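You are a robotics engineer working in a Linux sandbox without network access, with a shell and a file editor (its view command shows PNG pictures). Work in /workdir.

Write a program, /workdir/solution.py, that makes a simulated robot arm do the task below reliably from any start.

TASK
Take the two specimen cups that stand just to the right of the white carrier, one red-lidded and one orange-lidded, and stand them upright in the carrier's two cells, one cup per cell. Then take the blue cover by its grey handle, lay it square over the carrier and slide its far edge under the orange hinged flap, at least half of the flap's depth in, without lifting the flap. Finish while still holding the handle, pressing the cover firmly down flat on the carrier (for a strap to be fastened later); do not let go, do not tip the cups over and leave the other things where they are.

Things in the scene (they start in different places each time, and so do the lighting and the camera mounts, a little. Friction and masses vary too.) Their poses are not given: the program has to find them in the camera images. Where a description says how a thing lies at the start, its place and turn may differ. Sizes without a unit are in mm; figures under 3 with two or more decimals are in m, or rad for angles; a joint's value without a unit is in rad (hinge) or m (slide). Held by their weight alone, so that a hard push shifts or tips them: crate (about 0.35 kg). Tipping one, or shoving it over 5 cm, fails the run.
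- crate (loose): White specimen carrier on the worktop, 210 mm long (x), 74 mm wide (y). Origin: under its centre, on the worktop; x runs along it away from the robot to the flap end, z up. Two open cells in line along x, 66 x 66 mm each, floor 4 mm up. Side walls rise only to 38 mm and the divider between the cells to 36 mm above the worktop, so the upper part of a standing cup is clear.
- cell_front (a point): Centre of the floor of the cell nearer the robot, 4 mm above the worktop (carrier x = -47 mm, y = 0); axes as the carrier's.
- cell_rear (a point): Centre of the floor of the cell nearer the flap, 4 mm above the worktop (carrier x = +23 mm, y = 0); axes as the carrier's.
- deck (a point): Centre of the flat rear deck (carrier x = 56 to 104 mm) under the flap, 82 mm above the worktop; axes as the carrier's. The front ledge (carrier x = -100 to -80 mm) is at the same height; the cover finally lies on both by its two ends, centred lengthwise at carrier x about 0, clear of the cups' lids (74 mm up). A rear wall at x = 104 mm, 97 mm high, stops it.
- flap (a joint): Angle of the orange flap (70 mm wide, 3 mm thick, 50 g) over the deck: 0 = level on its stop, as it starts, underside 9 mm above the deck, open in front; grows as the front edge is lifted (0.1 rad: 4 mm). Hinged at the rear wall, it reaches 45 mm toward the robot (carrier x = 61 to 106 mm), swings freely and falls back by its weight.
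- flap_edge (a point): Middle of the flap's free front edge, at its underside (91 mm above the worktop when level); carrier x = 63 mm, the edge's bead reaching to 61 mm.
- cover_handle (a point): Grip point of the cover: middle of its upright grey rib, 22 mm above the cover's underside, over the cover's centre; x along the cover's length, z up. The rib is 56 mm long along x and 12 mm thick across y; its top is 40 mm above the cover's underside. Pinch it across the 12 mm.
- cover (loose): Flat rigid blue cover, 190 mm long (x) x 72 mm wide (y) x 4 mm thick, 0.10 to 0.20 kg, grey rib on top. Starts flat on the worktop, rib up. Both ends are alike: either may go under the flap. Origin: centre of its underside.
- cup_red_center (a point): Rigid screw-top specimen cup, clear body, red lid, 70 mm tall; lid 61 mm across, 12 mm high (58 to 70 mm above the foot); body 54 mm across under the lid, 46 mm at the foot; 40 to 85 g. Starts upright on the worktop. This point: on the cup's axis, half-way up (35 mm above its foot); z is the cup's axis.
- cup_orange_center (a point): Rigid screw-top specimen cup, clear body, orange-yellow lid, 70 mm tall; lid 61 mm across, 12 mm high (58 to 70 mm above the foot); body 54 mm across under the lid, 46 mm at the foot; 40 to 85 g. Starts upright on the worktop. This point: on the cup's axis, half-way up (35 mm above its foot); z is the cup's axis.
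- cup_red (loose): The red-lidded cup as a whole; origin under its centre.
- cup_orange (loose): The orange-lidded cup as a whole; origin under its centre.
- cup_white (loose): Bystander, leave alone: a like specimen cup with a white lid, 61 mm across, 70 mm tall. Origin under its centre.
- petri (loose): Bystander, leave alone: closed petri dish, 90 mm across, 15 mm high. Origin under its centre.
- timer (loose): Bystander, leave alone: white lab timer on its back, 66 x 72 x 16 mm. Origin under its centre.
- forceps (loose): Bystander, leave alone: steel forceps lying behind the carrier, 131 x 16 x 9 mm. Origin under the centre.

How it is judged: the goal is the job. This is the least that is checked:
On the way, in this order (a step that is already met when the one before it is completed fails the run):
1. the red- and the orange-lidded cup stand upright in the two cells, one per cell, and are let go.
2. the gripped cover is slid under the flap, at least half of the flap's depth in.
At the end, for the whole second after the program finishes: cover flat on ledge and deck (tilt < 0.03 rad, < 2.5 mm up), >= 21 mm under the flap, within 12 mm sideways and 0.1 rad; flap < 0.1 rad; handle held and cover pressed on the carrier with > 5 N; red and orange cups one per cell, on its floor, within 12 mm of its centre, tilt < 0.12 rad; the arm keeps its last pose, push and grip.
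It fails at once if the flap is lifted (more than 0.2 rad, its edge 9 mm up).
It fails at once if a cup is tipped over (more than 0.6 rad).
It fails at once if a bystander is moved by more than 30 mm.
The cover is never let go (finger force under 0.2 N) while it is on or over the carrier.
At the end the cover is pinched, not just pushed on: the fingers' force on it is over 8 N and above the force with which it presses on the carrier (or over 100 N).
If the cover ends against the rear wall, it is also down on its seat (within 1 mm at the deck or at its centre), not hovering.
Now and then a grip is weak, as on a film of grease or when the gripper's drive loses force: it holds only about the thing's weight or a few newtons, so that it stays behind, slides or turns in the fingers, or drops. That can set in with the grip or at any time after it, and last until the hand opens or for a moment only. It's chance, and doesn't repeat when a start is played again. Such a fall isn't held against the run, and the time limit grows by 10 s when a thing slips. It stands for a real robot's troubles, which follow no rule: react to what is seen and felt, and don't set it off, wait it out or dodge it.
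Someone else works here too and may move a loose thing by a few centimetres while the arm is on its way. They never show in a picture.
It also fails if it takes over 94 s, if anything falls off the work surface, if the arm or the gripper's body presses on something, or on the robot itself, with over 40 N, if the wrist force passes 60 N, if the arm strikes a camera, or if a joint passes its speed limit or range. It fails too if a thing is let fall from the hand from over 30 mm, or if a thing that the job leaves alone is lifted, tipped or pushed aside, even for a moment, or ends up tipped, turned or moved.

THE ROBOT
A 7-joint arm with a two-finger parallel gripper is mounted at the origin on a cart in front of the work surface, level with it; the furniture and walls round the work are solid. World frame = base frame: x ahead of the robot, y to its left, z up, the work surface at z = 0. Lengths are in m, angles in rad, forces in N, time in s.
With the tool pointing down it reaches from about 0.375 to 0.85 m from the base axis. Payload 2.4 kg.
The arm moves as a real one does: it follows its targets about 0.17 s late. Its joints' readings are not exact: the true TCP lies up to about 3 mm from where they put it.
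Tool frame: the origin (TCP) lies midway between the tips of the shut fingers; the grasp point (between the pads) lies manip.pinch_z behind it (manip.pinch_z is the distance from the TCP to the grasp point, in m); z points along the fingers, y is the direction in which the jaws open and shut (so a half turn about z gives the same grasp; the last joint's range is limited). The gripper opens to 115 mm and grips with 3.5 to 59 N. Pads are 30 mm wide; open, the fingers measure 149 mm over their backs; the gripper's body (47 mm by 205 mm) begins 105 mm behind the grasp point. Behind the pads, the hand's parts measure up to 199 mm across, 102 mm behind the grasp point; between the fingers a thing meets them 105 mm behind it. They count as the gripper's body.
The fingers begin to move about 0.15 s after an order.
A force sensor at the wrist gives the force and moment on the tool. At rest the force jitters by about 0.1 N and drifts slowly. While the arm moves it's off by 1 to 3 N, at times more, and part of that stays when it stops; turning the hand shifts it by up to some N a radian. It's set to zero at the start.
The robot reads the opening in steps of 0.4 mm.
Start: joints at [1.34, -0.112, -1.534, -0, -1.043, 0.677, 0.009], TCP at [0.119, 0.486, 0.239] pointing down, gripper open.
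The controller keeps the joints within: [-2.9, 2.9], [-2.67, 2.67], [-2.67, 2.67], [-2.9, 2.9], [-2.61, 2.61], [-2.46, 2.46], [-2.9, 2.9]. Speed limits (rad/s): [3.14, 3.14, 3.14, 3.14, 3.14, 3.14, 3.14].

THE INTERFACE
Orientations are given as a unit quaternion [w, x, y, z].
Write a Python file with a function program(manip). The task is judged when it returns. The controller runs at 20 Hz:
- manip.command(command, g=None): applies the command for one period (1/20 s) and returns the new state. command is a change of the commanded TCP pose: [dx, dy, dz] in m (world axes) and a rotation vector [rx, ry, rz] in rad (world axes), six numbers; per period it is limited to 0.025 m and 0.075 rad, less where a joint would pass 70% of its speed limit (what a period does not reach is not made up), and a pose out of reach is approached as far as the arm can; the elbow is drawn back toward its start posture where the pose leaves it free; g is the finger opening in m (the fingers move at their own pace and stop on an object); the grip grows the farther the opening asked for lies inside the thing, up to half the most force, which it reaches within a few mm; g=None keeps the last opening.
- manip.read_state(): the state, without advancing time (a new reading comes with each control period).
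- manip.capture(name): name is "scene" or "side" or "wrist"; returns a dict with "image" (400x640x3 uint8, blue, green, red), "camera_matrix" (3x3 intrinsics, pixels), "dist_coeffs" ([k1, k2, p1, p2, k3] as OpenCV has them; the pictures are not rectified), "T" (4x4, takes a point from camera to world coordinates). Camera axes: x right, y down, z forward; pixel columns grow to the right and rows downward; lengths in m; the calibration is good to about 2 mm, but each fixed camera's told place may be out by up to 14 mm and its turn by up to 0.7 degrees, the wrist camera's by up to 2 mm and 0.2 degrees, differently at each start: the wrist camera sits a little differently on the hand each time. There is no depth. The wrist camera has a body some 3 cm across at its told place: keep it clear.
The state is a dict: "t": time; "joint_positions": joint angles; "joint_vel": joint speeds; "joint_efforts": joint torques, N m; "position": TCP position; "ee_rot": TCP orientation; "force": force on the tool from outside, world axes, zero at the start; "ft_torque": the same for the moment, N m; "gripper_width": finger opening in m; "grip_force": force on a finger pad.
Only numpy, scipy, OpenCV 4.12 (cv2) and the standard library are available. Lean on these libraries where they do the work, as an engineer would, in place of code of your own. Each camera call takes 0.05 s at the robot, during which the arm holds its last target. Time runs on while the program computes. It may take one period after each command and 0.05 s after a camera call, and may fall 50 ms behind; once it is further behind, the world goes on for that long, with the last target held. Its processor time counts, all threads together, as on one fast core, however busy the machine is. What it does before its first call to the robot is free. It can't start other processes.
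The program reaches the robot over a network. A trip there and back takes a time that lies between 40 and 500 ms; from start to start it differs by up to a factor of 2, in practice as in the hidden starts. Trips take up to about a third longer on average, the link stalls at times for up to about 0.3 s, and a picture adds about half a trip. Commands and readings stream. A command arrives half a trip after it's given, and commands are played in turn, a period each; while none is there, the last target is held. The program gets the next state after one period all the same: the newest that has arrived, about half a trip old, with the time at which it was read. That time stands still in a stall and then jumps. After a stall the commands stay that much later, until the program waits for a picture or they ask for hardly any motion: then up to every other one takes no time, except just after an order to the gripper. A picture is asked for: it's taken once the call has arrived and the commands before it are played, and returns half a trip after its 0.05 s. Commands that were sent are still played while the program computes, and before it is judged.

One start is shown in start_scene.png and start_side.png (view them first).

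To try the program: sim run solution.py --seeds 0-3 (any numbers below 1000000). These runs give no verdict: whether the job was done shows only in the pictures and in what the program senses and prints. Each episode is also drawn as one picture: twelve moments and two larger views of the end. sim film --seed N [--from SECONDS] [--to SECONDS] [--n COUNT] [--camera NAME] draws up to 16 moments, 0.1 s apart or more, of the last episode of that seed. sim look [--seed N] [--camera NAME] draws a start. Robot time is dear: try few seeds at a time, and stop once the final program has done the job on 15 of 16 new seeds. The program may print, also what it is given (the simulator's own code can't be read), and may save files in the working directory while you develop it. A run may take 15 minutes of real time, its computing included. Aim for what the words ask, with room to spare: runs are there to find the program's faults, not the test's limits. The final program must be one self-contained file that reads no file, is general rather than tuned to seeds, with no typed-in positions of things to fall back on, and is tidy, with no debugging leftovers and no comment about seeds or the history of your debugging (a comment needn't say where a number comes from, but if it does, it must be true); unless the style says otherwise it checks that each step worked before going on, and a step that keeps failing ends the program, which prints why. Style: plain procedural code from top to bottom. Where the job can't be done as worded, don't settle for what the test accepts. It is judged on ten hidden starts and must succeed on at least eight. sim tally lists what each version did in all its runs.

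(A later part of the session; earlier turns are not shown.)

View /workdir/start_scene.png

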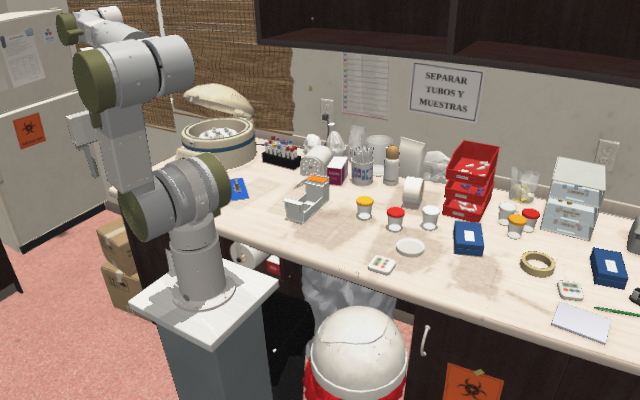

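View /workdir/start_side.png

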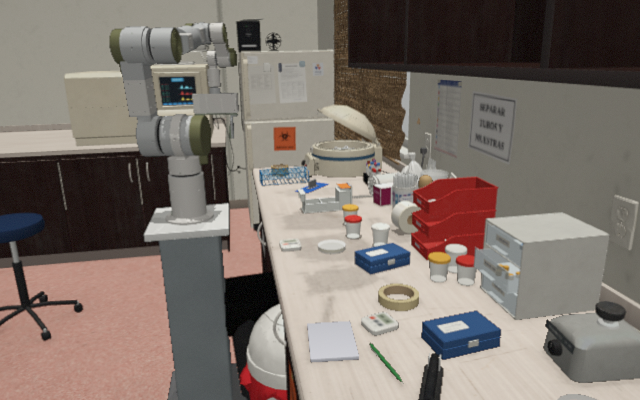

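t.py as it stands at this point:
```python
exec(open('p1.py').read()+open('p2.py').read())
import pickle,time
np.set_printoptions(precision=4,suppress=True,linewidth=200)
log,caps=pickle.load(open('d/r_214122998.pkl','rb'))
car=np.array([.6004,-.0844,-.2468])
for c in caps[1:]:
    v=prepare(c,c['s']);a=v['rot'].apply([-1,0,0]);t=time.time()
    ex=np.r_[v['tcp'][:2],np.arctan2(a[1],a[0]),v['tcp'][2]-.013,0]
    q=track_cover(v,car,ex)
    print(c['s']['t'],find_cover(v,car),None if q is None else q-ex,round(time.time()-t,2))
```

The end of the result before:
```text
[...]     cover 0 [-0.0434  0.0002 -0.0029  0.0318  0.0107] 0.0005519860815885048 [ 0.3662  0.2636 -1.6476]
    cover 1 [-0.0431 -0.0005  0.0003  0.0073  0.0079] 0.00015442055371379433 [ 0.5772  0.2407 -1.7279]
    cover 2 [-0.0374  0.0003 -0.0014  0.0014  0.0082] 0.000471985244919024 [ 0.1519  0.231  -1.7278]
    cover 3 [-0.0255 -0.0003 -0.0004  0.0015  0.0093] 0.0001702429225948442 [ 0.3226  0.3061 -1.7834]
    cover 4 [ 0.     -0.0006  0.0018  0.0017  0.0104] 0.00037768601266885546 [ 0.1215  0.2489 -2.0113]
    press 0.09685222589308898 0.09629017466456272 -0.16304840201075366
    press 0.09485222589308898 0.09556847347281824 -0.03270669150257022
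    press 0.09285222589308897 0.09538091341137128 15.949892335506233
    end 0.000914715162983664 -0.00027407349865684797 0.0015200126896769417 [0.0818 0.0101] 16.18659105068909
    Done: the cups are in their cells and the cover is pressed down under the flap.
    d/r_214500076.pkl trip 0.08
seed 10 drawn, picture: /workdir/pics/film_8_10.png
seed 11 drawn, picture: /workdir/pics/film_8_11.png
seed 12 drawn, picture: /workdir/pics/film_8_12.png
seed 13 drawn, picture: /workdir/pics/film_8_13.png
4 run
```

```bash
cd /workdir; cat > t.py <<'E'
exec(open('p1.py').read()+open('p2.py').read())
import pickle,time
np.set_printoptions(precision=4,suppress=True,linewidth=200)
def draw(v):
    a=v['image'].copy()
    for k in COLOURS:
        for r in outlines(v,k):
            for p in project(v,v['T'][:3,3]+r): a[int(round(p[1])),int(round(p[0]))]=(0,255,0)
    return a
log,caps=pickle.load(open('d/r_214507016.pkl','rb'))
im=[]
for c in caps[1:]:
    v=prepare(c,c['s']);r=find_carrier(v,np.array([.486,.096,-.24]));print(c['s']['t'],r)
    if r is None and c['s']['grip_force']>5:im.append(draw(v))
log,caps=pickle.load(open('d/r_214494882.pkl','rb'))
im=im[:4]+[draw(prepare(c,c['s'])) for c in (caps[-8],caps[-1])]
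cv2.imwrite('v.png',np.vstack([np.hstack(im[i:i+2]) for i in (0,2,4)]))
E
python3 t.py
```

View /workdir/v.png

```text
2.4167 [ 0.4859  0.0957 -0.2419]
4.2583 None
5.9333 None
7.775 None
8.9583 None
14.8667 None
16.275 None
17.95 [ 0.4879  0.0983 -0.2426]
19.4333 [ 0.4875  0.0977 -0.2403]
26.1083 [ 0.4877  0.0974 -0.243 ]
29.1 None
30.275 None
36.6083 None
37.9417 None
39.575 [ 0.4879  0.0983 -0.2418]
40.7417 [ 0.4875  0.0977 -0.2436]
47.375 [ 0.4878  0.0981 -0.2413]
49.6583 None
50.9583 None
54.5 None
57.4417 [ 0.4872  0.0976 -0.2411]
58.875 [ 0.4877  0.0978 -0.2408]
60.3583 [ 0.4879  0.0977 -0.2407]
61.6917 [ 0.4882  0.0979 -0.2406]
62.875 [ 0.488   0.0981 -0.2405]
64.4667 [ 0.4881  0.0978 -0.2423]
66.8417 [ 0.4882  0.0982 -0.24  ]
```

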